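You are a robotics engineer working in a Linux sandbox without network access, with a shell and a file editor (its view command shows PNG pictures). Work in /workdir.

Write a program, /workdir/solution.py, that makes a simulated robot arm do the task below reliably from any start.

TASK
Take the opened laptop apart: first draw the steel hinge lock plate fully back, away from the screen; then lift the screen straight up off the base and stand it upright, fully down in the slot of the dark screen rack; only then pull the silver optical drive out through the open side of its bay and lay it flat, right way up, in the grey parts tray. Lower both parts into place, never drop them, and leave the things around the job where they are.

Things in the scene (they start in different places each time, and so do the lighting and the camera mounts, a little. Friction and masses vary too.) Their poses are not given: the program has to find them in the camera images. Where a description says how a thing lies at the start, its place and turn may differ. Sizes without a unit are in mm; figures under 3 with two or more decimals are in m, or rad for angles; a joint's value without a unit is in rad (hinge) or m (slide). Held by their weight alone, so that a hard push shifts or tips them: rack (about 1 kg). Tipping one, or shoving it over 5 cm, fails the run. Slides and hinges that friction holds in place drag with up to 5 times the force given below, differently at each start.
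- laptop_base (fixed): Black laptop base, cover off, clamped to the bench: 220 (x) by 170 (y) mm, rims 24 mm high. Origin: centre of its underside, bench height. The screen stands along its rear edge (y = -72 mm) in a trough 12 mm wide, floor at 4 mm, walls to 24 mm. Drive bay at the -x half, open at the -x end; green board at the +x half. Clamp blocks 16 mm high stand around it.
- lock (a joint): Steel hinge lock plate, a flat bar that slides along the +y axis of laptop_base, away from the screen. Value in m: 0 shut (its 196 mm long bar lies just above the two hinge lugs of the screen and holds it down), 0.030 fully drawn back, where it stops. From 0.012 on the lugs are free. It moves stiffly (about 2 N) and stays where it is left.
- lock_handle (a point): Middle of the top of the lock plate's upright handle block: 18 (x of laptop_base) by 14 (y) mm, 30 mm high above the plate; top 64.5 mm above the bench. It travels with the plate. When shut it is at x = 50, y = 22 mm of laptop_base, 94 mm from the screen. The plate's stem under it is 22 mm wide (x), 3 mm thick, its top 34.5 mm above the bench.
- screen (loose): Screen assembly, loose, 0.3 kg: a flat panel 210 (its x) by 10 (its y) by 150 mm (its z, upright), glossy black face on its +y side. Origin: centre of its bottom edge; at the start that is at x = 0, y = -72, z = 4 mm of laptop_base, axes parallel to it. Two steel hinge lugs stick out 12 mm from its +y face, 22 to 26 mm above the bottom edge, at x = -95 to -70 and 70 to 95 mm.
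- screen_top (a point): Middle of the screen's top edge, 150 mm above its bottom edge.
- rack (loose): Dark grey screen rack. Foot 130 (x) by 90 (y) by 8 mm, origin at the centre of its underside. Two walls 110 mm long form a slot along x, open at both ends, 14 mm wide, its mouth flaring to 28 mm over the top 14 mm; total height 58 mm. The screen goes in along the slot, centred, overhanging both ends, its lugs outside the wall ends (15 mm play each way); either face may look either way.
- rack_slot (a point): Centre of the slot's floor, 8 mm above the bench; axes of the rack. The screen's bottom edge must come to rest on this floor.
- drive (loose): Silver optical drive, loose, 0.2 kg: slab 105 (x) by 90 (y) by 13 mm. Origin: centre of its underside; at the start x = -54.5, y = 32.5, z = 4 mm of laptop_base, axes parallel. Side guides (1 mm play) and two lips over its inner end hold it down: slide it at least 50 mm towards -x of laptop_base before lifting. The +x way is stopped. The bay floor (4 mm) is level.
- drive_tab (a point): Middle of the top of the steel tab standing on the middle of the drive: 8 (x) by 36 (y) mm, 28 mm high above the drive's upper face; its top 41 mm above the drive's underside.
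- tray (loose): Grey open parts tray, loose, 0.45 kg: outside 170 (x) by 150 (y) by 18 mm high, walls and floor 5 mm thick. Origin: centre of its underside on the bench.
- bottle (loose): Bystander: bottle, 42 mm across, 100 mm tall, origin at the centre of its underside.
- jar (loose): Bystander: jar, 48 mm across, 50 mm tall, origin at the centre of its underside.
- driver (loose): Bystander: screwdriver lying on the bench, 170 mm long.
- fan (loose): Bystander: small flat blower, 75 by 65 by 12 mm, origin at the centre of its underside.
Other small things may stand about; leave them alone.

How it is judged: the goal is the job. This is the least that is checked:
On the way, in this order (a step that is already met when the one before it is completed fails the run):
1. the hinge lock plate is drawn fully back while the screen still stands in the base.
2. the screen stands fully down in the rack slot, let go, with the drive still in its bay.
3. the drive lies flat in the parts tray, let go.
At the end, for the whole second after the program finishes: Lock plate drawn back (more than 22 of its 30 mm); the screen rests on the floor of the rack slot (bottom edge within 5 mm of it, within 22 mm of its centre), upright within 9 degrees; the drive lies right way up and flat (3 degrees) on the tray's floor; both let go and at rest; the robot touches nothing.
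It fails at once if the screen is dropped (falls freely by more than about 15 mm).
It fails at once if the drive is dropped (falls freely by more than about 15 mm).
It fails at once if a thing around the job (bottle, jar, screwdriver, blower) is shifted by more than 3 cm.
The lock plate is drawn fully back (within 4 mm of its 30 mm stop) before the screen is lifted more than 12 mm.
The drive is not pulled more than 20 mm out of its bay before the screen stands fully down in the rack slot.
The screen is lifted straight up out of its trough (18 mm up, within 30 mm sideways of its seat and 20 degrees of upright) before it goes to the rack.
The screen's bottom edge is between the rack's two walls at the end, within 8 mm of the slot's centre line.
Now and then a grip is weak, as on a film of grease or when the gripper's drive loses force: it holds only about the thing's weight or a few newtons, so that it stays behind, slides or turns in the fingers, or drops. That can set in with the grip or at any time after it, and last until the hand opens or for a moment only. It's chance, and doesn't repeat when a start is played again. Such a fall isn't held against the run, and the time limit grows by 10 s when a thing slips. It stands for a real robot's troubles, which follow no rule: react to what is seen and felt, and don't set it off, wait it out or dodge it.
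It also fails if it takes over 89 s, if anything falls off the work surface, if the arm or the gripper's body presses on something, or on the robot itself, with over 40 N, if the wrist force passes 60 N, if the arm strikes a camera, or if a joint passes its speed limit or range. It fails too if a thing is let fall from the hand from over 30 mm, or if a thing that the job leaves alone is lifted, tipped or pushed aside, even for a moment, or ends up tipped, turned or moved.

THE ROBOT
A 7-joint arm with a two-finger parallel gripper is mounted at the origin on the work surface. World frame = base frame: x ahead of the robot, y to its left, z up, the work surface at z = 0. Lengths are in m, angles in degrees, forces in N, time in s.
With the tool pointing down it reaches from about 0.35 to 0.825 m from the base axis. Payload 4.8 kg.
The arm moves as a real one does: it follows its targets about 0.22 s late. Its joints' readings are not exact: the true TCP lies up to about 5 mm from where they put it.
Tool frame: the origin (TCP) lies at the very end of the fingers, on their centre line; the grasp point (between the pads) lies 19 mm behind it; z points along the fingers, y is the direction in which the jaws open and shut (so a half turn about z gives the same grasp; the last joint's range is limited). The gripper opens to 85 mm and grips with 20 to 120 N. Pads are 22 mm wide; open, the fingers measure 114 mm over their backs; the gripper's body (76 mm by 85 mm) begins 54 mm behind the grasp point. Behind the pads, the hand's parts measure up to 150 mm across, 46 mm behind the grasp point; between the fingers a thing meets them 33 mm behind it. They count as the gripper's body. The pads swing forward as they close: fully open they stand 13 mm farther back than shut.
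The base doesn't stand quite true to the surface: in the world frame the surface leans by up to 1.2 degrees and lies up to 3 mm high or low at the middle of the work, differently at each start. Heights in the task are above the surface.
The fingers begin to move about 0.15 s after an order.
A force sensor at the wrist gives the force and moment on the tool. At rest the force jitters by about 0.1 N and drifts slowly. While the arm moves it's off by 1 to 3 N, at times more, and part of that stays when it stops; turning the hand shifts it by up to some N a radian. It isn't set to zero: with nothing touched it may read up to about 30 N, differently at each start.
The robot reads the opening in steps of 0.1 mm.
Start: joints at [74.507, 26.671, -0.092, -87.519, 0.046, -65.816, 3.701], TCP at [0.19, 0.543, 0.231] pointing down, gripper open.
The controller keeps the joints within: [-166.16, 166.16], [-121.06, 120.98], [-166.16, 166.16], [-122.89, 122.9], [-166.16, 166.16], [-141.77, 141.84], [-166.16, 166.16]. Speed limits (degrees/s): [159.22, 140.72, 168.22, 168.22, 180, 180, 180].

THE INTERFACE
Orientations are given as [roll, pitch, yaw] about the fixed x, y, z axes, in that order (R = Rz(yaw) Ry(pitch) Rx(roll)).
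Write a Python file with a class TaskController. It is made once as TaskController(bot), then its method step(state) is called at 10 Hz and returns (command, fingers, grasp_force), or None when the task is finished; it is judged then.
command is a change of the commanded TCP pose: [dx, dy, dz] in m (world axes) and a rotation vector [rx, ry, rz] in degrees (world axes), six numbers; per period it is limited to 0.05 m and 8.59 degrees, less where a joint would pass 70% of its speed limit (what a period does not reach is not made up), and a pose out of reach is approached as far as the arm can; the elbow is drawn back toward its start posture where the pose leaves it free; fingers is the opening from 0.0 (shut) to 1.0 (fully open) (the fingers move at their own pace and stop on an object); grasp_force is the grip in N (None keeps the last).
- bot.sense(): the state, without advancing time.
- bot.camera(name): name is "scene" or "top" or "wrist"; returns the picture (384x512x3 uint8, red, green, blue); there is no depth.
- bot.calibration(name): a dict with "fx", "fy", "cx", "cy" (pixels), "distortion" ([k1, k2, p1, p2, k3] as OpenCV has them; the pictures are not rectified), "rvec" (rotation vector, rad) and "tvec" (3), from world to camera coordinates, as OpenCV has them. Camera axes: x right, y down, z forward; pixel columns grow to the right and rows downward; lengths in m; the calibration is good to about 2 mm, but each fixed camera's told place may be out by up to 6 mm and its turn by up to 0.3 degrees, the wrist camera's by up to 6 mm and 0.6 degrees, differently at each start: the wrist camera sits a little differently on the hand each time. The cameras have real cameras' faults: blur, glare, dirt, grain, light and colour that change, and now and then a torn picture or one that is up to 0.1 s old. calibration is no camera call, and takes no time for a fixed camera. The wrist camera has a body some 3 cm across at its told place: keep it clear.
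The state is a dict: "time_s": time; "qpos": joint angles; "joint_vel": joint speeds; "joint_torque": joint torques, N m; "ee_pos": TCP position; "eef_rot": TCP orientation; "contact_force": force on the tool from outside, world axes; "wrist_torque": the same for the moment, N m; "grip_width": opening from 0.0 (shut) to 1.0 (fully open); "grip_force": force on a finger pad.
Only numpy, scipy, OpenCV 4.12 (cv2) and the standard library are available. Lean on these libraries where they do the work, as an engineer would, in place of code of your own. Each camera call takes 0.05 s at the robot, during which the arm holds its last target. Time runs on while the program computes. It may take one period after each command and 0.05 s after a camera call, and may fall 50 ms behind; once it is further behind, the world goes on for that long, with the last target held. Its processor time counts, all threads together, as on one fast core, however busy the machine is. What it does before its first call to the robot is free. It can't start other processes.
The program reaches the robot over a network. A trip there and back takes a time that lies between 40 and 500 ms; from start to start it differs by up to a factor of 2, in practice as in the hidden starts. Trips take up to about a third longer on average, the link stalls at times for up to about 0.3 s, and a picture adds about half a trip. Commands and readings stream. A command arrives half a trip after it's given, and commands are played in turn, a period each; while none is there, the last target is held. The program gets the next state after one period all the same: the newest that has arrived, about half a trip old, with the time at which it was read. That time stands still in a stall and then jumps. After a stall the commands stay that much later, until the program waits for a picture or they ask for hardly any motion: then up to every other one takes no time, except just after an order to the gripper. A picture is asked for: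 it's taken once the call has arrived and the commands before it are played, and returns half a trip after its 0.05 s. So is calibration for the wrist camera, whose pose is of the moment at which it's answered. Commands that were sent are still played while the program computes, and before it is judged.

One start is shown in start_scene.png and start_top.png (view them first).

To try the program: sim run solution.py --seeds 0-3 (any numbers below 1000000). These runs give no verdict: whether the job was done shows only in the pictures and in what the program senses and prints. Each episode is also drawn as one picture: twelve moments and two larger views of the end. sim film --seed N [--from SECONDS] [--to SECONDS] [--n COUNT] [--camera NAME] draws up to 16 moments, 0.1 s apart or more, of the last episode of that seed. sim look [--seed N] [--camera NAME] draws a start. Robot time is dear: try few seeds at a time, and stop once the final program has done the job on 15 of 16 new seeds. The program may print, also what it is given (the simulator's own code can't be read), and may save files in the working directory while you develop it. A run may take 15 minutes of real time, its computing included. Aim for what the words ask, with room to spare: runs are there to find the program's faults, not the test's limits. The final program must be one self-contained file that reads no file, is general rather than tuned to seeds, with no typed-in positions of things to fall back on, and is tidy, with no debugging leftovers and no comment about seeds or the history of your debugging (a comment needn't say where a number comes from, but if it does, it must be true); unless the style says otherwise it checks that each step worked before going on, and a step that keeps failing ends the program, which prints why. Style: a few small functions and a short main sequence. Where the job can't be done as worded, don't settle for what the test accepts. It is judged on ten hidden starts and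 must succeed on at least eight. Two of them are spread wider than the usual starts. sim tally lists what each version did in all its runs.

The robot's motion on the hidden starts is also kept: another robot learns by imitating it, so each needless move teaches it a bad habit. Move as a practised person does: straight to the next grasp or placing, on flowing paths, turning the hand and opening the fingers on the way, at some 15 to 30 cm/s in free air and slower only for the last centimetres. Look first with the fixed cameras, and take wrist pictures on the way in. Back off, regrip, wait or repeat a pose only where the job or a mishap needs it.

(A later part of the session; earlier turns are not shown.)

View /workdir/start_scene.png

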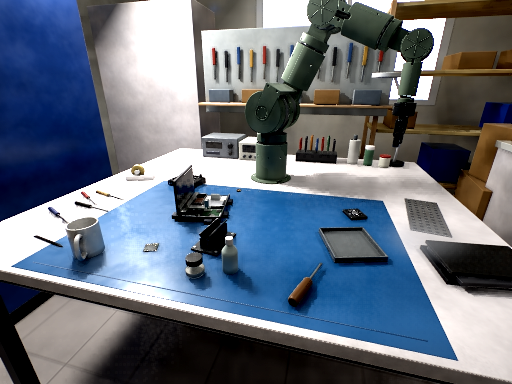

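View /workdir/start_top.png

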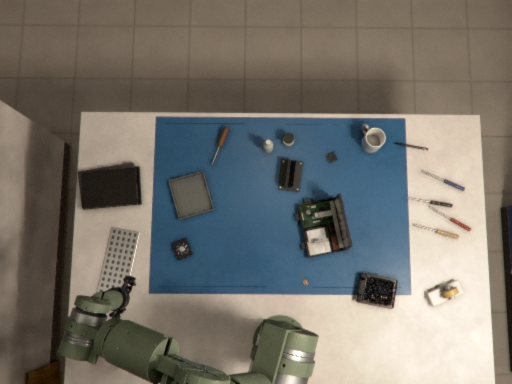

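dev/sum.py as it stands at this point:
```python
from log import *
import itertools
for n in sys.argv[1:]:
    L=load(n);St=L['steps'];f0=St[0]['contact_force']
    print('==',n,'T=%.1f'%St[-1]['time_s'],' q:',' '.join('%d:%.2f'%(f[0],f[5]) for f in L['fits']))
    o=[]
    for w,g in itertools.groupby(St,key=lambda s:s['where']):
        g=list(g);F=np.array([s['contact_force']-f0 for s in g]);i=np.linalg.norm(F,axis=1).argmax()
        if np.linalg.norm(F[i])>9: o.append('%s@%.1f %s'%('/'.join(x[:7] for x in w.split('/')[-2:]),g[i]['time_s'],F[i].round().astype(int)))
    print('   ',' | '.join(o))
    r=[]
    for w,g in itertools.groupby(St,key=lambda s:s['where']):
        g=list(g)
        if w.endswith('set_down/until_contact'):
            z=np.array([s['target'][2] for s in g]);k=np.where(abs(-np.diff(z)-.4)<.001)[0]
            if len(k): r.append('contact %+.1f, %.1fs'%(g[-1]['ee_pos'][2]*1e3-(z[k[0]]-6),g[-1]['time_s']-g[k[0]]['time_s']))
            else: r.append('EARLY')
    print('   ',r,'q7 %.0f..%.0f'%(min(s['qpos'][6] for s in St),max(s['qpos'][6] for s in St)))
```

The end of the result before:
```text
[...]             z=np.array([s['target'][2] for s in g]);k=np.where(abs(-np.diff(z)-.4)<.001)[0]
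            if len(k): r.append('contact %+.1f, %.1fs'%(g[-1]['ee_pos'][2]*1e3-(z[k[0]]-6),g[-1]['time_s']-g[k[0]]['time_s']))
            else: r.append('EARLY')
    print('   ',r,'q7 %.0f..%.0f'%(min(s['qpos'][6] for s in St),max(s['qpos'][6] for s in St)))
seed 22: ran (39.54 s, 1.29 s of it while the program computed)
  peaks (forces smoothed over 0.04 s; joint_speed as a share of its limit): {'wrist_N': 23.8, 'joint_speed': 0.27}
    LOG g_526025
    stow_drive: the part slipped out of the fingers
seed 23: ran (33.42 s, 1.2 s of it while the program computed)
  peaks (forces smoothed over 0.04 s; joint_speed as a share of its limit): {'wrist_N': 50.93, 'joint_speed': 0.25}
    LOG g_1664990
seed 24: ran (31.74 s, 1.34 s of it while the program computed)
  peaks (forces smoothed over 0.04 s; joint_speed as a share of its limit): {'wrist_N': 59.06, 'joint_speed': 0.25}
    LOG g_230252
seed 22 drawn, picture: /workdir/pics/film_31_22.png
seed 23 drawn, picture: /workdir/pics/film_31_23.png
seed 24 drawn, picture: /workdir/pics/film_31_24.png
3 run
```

```bash
cd /workdir && python3 dev/sum.py g_s22 g_s23 g_s24
```

View /workdir/pics/film_31_22.png

```text
== g_s22 T=38.0  q: 0:0.57 0:0.56 0:0.59 1:0.56 1:0.58 2:0.45 3:0.58 3:0.43 4:0.50 5:0.59 6:0.58 7:0.38 7:0.52 8:0.60 8:0.49
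    draw_lo/until_c@8.3 [ -1 -15  -1] | rack_sc/glide@8.5 [ -1 -22  -4] | take_dr/glide@23.9 [ 3  0 16] | stow_dr/glide@29.4 [-1  2 18]
    ['contact -1.3, 2.4s', 'contact +0.8, 1.9s'] q7 -18..118
== g_s23 T=31.9  q: 0:0.59 0:0.61 0:0.65 1:0.63 1:0.62 2:0.43 3:0.57 3:0.39 4:0.46 5:0.40 5:0.45 6:0.49 6:0.53
    draw_lo/glide@6.4 [-2 -6  7] | draw_lo/until_c@7.3 [  0 -14   0] | rack_sc/glide@7.6 [ -1 -20  -1] | set_dow/release@18.1 [-1 -1 11] | take_dr/glide@24.0 [ 2 -1 12] | take_dr/grip@24.1 [ 2 -1 14] | stow_dr/glide@24.2 [ 2 -1 11] | set_dow/until_c@30.4 [-7  3 31] | set_dow/release@30.7 [-16   2  52]
    ['contact +0.4, 2.0s', 'contact -1.3, 2.4s'] q7 -7..101
== g_s24 T=30.0  q: 0:0.59 0:0.63 0:0.66 1:0.52 1:0.55 2:0.44 3:0.45 3:0.29 4:0.48 5:0.34 5:0.38 6:0.41 6:0.47
    draw_lo/glide@6.5 [ 1 -8  8] | draw_lo/until_c@7.6 [  0 -18   2] | rack_sc/glide@7.8 [  0 -30  -1] | set_dow/until_c@15.6 [-11   0  59] | set_dow/release@15.7 [-13  -3  52] | stow_dr/glide@21.6 [2 0 9] | set_dow/release@28.6 [-6  1 22]
    ['contact +8.4, 0.3s', 'contact -0.5, 2.3s'] q7 -16..126
```

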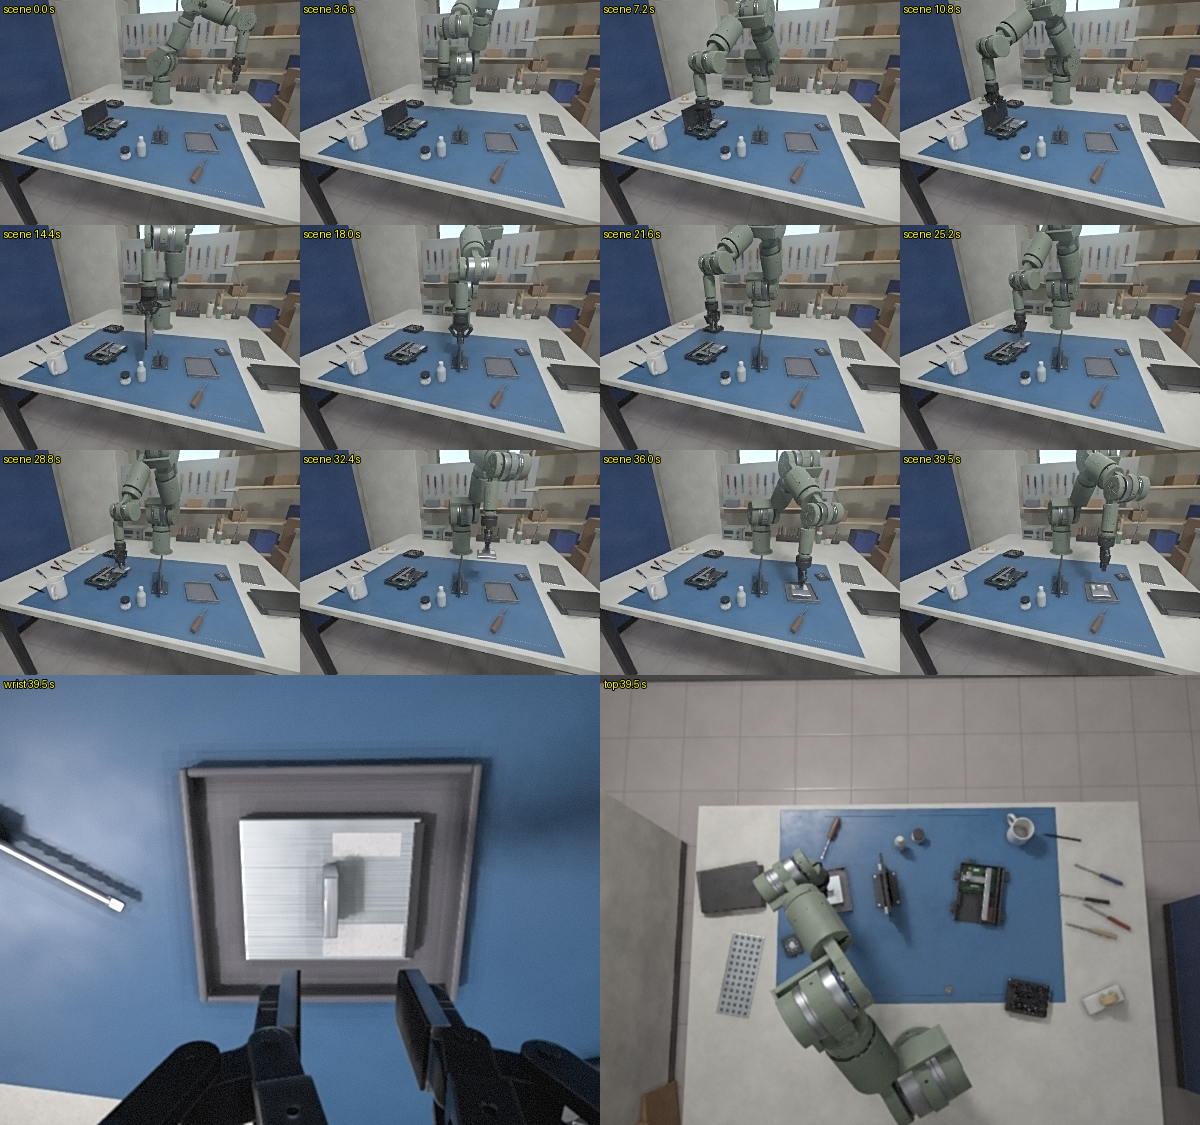

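```bash
cd /workdir && python3 dev/log.py g_s23 29.3 31.2 | cut -c1-200; python3 dev/log.py g_s24 13.3 16.6 | cut -c1-200
```

View /tmp/a.png

```text
0 t0.0 5 [ 469.6 -156.5    0.0    0.0    0.0  -19.8] moved [-3.5  2.5  0.0  0.0  0.0  0.2] 0.59
0 t0.0 1 [529.4 150.2   0.0   0.0   0.0 -83.0] moved [ 2.0  1.1  0.0  0.0  0.0 -3.0] 0.61
0 t0.0 1 [517.5 347.2   0.0   0.0   0.0  -3.8] moved [-2.5  3.2  0.0  0.0  0.0 -3.8] 0.65
1 t0.0 4 [-3.7  1.0 -6.9  0.0  0.0  0.0] moved [-3.7  1.0 -6.9  0.0  0.0  0.0] 0.63
1 t0.0 4 [-3.7  1.1 -6.8  0.0  0.0 -0.0] moved [ 0.1  0.1  0.1  0.0  0.0 -0.0] 0.62
2 t4.5 5 [ 470.6 -145.7    1.7    0.0    0.0  -19.0] moved [-2.7 10.4  1.7  0.0  0.0  0.7] 0.43
3 t14.0 5 [510.7 357.0  -5.8   0.0   0.0  -2.9] moved [-7.7 -1.5 -7.4  0.0  0.0  0.8] 0.57
3 t14.0 4 [515.7 302.1 259.1  -0.1  -0.1  -3.7] moved [ 0.0 -0.6 12.0  0.0  0.1  0.0] 0.39
4 t21.3 5 [ 470.1 -145.0    0.5    0.0    0.0  -18.9] moved [-0.6  0.5 -1.1  0.0  0.0  0.2] 0.46
5 t27.1 2 [526.1 158.5   1.6   0.0   0.0 -81.9] moved [1.9 3.3 7.3 0.0 0.0 1.1] 0.40
5 t27.1 3 [523.3 157.1  46.7  -0.9   0.0   7.1] moved [-0.1 -3.1  5.9 -0.9  0.0  0.0] 0.45
6 t31.9 3 [526.0 160.6   5.0   0.0   0.0   7.9] moved [ 0.2  2.1 -1.5  0.0  0.0 -0.2] 0.49
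6 t31.9 2 [525.6 158.7   0.5   0.0   0.0 -82.1] moved [-0.3 -0.5 -1.1  0.0  0.0 -0.1] 0.53
29.37 [525.8 161.6  30.1 -81.9] err [0.5 0.6 2.7] F [-1.0  0.1 -1.8] w 7.5 g 20 stow_drive/set_down/until_contact
29.47 [525.8 161.6  29.7 -81.9] err [0.5 0.6 2.9] F [-0.9  0.0 -2.2] w 7.5 g 20 stow_drive/set_down/until_contact
29.57 [525.8 161.6  29.3 -81.9] err [0.6 0.6 3.0] F [-0.8 -0.1 -2.2] w 7.5 g 20 stow_drive/set_down/until_contact
29.67 [525.8 161.6  28.9 -81.9] err [0.7 0.6 3.1] F [-0.8 -0.2 -2.3] w 7.5 g 20 stow_drive/set_down/until_contact
29.77 [525.8 161.6  28.5 -81.9] err [0.8 0.7 3.3] F [-0.6 -0.2 -2.4] w 7.5 g 20 stow_drive/set_down/until_contact
29.87 [525.8 161.6  28.1 -81.9] err [0.8 0.7 3.4] F [-0.9 -0.3 -2.3] w 7.5 g 20 stow_drive/set_down/until_contact
29.97 [525.8 161.6  27.7 -81.9] err [0.9 0.7 3.6] F [-1.0 -0.2 -2.2] w 7.5 g 20 stow_drive/set_down/until_contact
30.07 [525.8 161.6  27.3 -81.9] err [1.0 0.8 3.6] F [-1.0 -0.2 -2.3] w 7.5 g 20 stow_drive/set_down/until_contact
30.17 [525.8 161.6  26.9 -81.9] err [0.7 0.7 3.1] F [-1.1  0.1 -2.0] w 7.5 g 20 stow_drive/set_down/until_contact
30.27 [525.8 161.6  26.5 -81.9] err [0.3 0.5 2.5] F [-0.6  0.4 -1.9] w 7.5 g 20 stow_drive/set_down/until_contact
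30.37 [525.8 161.6  29.4 -81.9] err [ 0.3  0.4 -1.0] F [-7.1  3.1 31.1] w 7.5 g 24 stow_drive/set_down/until_contact
30.47 [525.8 161.6  29.4 -81.9] err [ 0.4  0.4 -1.0] F [-11.6   1.9  38.0] w 7.5 g 25 stow_drive/set_down/release
30.57 [525.8 161.6  29.4 -81.9] err [ 0.5  0.4 -1.1] F [-12.8   1.9  44.5] w 7.5 g 26 stow_drive/set_down/release
30.67 [525.8 161.6  29.4 -81.9] err [ 0.6  0.4 -1.1] F [-15.8   2.2  51.9] w 7.5 g 27 stow_drive/set_down/release
30.77 [525.8 161.6  31.7 -81.9] err [ 0.2  0.3 -3.8] F [-0.9 -0.2  0.2] w 19.4 g 0 stow_drive/glide
30.87 [525.8 161.6  41.1 -81.9] err [ -0.3   0.2 -13.5] F [-1.2  0.1  0.4] w 33.4 g 0 stow_drive/glide
30.97 [525.8 161.6  59.7 -81.9] err [ -0.3   0.0 -32.2] F [-1.0  0.1  0.4] w 34.0 g 0 stow_drive/glide
31.07 [525.8 161.6  84.5 -81.9] err [ -0.1   0.1 -55.8] F [-0.7  0.2 -0.5] w 34.0 g 0 stow_drive/glide
31.17 [525.8 161.6 107.3 -81.9] err [ -2.6  -0.8 -73.4] F [-0.4  0.1 -0.8] w 34.0 g 0 stow_drive/glide
0 t0.1 5 [ 492.4 -119.2    0.0    0.0    0.0   -6.2] moved [-3.6 -7.2  0.0  0.0  0.0 -6.2] 0.59
0 t0.1 1 [671.8  74.9   0.0   0.0   0.0  64.1] moved [-4.5 -2.3  0.0  0.0  0.0  4.1] 0.63
0 t0.1 1 [486.1 199.5   0.0   0.0   0.0   3.4] moved [ 6.1 -0.5  0.0  0.0  0.0  3.4] 0.66
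1 t0.1 4 [ 2.1 -3.9  0.1  0.0  0.0  0.0] moved [ 2.1 -3.9  0.1  0.0  0.0  0.0] 0.52
1 t0.1 4 [ 1.9 -4.2  0.5  0.0  0.0 -0.7] moved [-0.2 -0.3  0.5  0.0  0.0 -0.7] 0.55
2 t4.5 5 [ 500.9 -124.1   -7.8    0.0    0.0   -5.3] moved [ 9.0 -3.9 -7.8  0.0  0.0  0.9] 0.44
3 t13.4 5 [490.4 196.3  -1.9   0.0   0.0   3.2] moved [-4.2  1.9  5.9  0.0  0.0 -0.2] 0.45
3 t13.4 4 [498.3 139.2 261.1  -0.2  -0.1   3.1] moved [-0.0  0.8 23.4  0.0 -0.1 -0.3] 0.29
4 t18.6 5 [ 500.9 -125.8   -3.9    0.0    0.0   -5.2] moved [ 0.2 -1.7  3.9  0.0  0.0  0.1] 0.48
5 t24.9 2 [676.4  69.5   0.9   0.0   0.0  65.1] moved [-1.8 -1.3  2.8  0.0  0.0  1.0] 0.34
5 t24.9 3 [675.7  71.0  48.1   0.2  -0.0 -25.9] moved [-0.2 -1.4  2.9  0.2  0.0 -0.0] 0.38
6 t30.0 3 [676.8  69.2   6.7   0.0   0.0 -25.0] moved [ 0.5 -0.1  0.8  0.0  0.0 -0.1] 0.41
6 t30.0 2 [675.9  69.0   2.0   0.0   0.0  65.1] moved [-0.6  0.2  1.1  0.0  0.0  0.1] 0.47
13.40 [497.6 141.9 231.3   3.4] err [-0.1 -2.2  1.2] F [-0.3 -0.0 -2.7] w 9.7 g 22 rack_screen/set_down/until_contact
13.76 [496.5 150.4 227.7   3.4] err [  2.1 -11.3   5.6] F [-0.3  0.7 -2.8] w 9.7 g 22 rack_screen/set_down/until_contact
13.87 [494.3 165.8 220.5   3.3] err [  3.8 -26.0  12.3] F [-0.2 -0.2 -2.1] w 9.7 g 22 rack_screen/set_down/until_contact
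13.97 [492.1 182.0 210.4   3.3] err [  6.0 -41.1  22.0] F [-0.8  0.1 -1.9] w 9.7 g 22 rack_screen/set_down/until_contact
14.07 [490.7 192.1 198.9   3.2] err [  7.4 -46.5  32.2] F [-0.4 -0.8 -2.3] w 9.7 g 22 rack_screen/set_down/until_contact
14.16 [490.3 195.5 187.1   3.2] err [  7.8 -40.9  41.0] F [ 0.4 -0.0 -0.8] w 9.7 g 22 rack_screen/set_down/until_contact
14.27 [490.2 195.9 175.4   3.2] err [  7.7 -26.4  45.9] F [ 0.5  0.6 -2.1] w 9.7 g 22 rack_screen/set_down/until_contact
14.37 [490.2 195.9 164.6   3.2] err [  7.0 -11.9  47.1] F [ 1.1  1.0 -0.9] w 9.7 g 22 rack_screen/set_down/until_contact
14.46 [490.2 195.9 155.3   3.2] err [ 3.8 -3.4 44.1] F [-0.3  1.6 -2.6] w 9.7 g 22 rack_screen/set_down/until_contact
14.56 [490.2 195.9 147.5   3.2] err [ 0.6  0.4 38.4] F [ 0.1  0.6 -3.7] w 9.7 g 22 rack_screen/set_down/until_contact
14.66 [490.2 195.9 140.3   3.2] err [-0.5  2.3 33.8] F [-0.9  0.8 -3.3] w 9.7 g 22 rack_screen/set_down/until_contact
14.76 [490.2 195.9 133.3   3.2] err [-0.1  1.7 31.2] F [-0.6  0.5 -3.0] w 9.7 g 22 rack_screen/set_down/until_contact
14.87 [490.2 195.9 126.5   3.2] err [ 0.6  0.2 28.9] F [-0.0 -0.1 -2.5] w 9.7 g 22 rack_screen/set_down/until_contact
14.97 [490.2 195.9 120.7   3.2] err [ 0.9 -0.3 27.1] F [-0.4 -0.0 -3.2] w 9.7 g 22 rack_screen/set_down/until_contact
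15.06 [490.2 195.9 116.9   3.2] err [ 1.1 -0.4 24.4] F [-0.4  0.2 -2.7] w 9.7 g 22 rack_screen/set_down/until_contact
15.17 [490.2 195.9 115.2   3.2] err [ 0.7  0.1 18.4] F [ 0.6 -0.8 -2.3] w 9.7 g 21 rack_screen/set_down/until_contact
15.27 [490.2 195.9 114.8   3.2] err [ 0.4  0.1 12.1] F [ 0.5 -0.2 -2.2] w 9.7 g 22 rack_screen/set_down/until_contact
15.37 [490.2 195.9 114.4   3.2] err [-0.0  0.0  6.9] F [-0.3 -1.1 -2.5] w 9.7 g 22 rack_screen/set_down/until_contact
15.47 [490.2 195.9 114.0   3.2] err [-0.2  0.0  3.7] F [-0.1 -0.3 -2.7] w 9.7 g 21 rack_screen/set_down/until_contact
15.56 [490.2 195.9 118.3   3.2] err [-0.0 -0.6 -1.0] F [-10.5   0.4  59.2] w 9.7 g 31 rack_screen/set_down/until_contact
15.67 [490.2 195.9 118.3   3.2] err [ 0.0 -0.3 -1.0] F [-12.7  -2.6  52.1] w 9.7 g 30 rack_screen/set_down/release
15.77 [490.2 195.9 118.3   3.2] err [ 0.2 -0.3 -1.0] F [-8.8 -2.8 38.1] w 9.7 g 28 rack_screen/set_down/release
15.87 [490.2 195.9 118.3   3.2] err [ 0.0 -0.4 -0.9] F [ 0.2 -1.3 20.8] w 9.7 g 25 rack_screen/set_down/release
15.96 [490.2 195.9 120.6   3.2] err [-0.4 -0.2 -3.3] F [-0.4 -0.2  0.4] w 16.8 g 0 stow_drive/glide
16.06 [490.2 195.9 129.9   3.2] err [ -0.8   0.0 -12.6] F [-0.2  0.1  0.3] w 31.6 g 0 stow_drive/glide
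16.17 [490.2 195.9 148.6   3.2] err [ -1.0  -0.2 -31.2] F [0.1 0.0 0.1] w 34.0 g 0 stow_drive/glide
16.27 [490.0 194.8 172.7   2.9] err [ -2.7  -0.1 -55.1] F [-0.3  0.2 -0.6] w 34.0 g 0 stow_drive/glide
16.37 [489.3 189.8 193.3   1.1] err [ -3.0   4.5 -73.3] F [-0.2  0.6 -1.5] w 34.0 g 0 stow_drive/glide
16.47 [487.6 178.0 203.8  -3.0] err [ -1.3  16.3 -74.4] F [ 0.5 -0.6 -1.0] w 34.0 g 0 stow_drive/glide
16.57 [485.0 159.5 204.6  -9.4] err [  2.4  34.8 -56.9] F [-1.0 -0.8  0.6] w 34.0 g 0 stow_drive/glide
```

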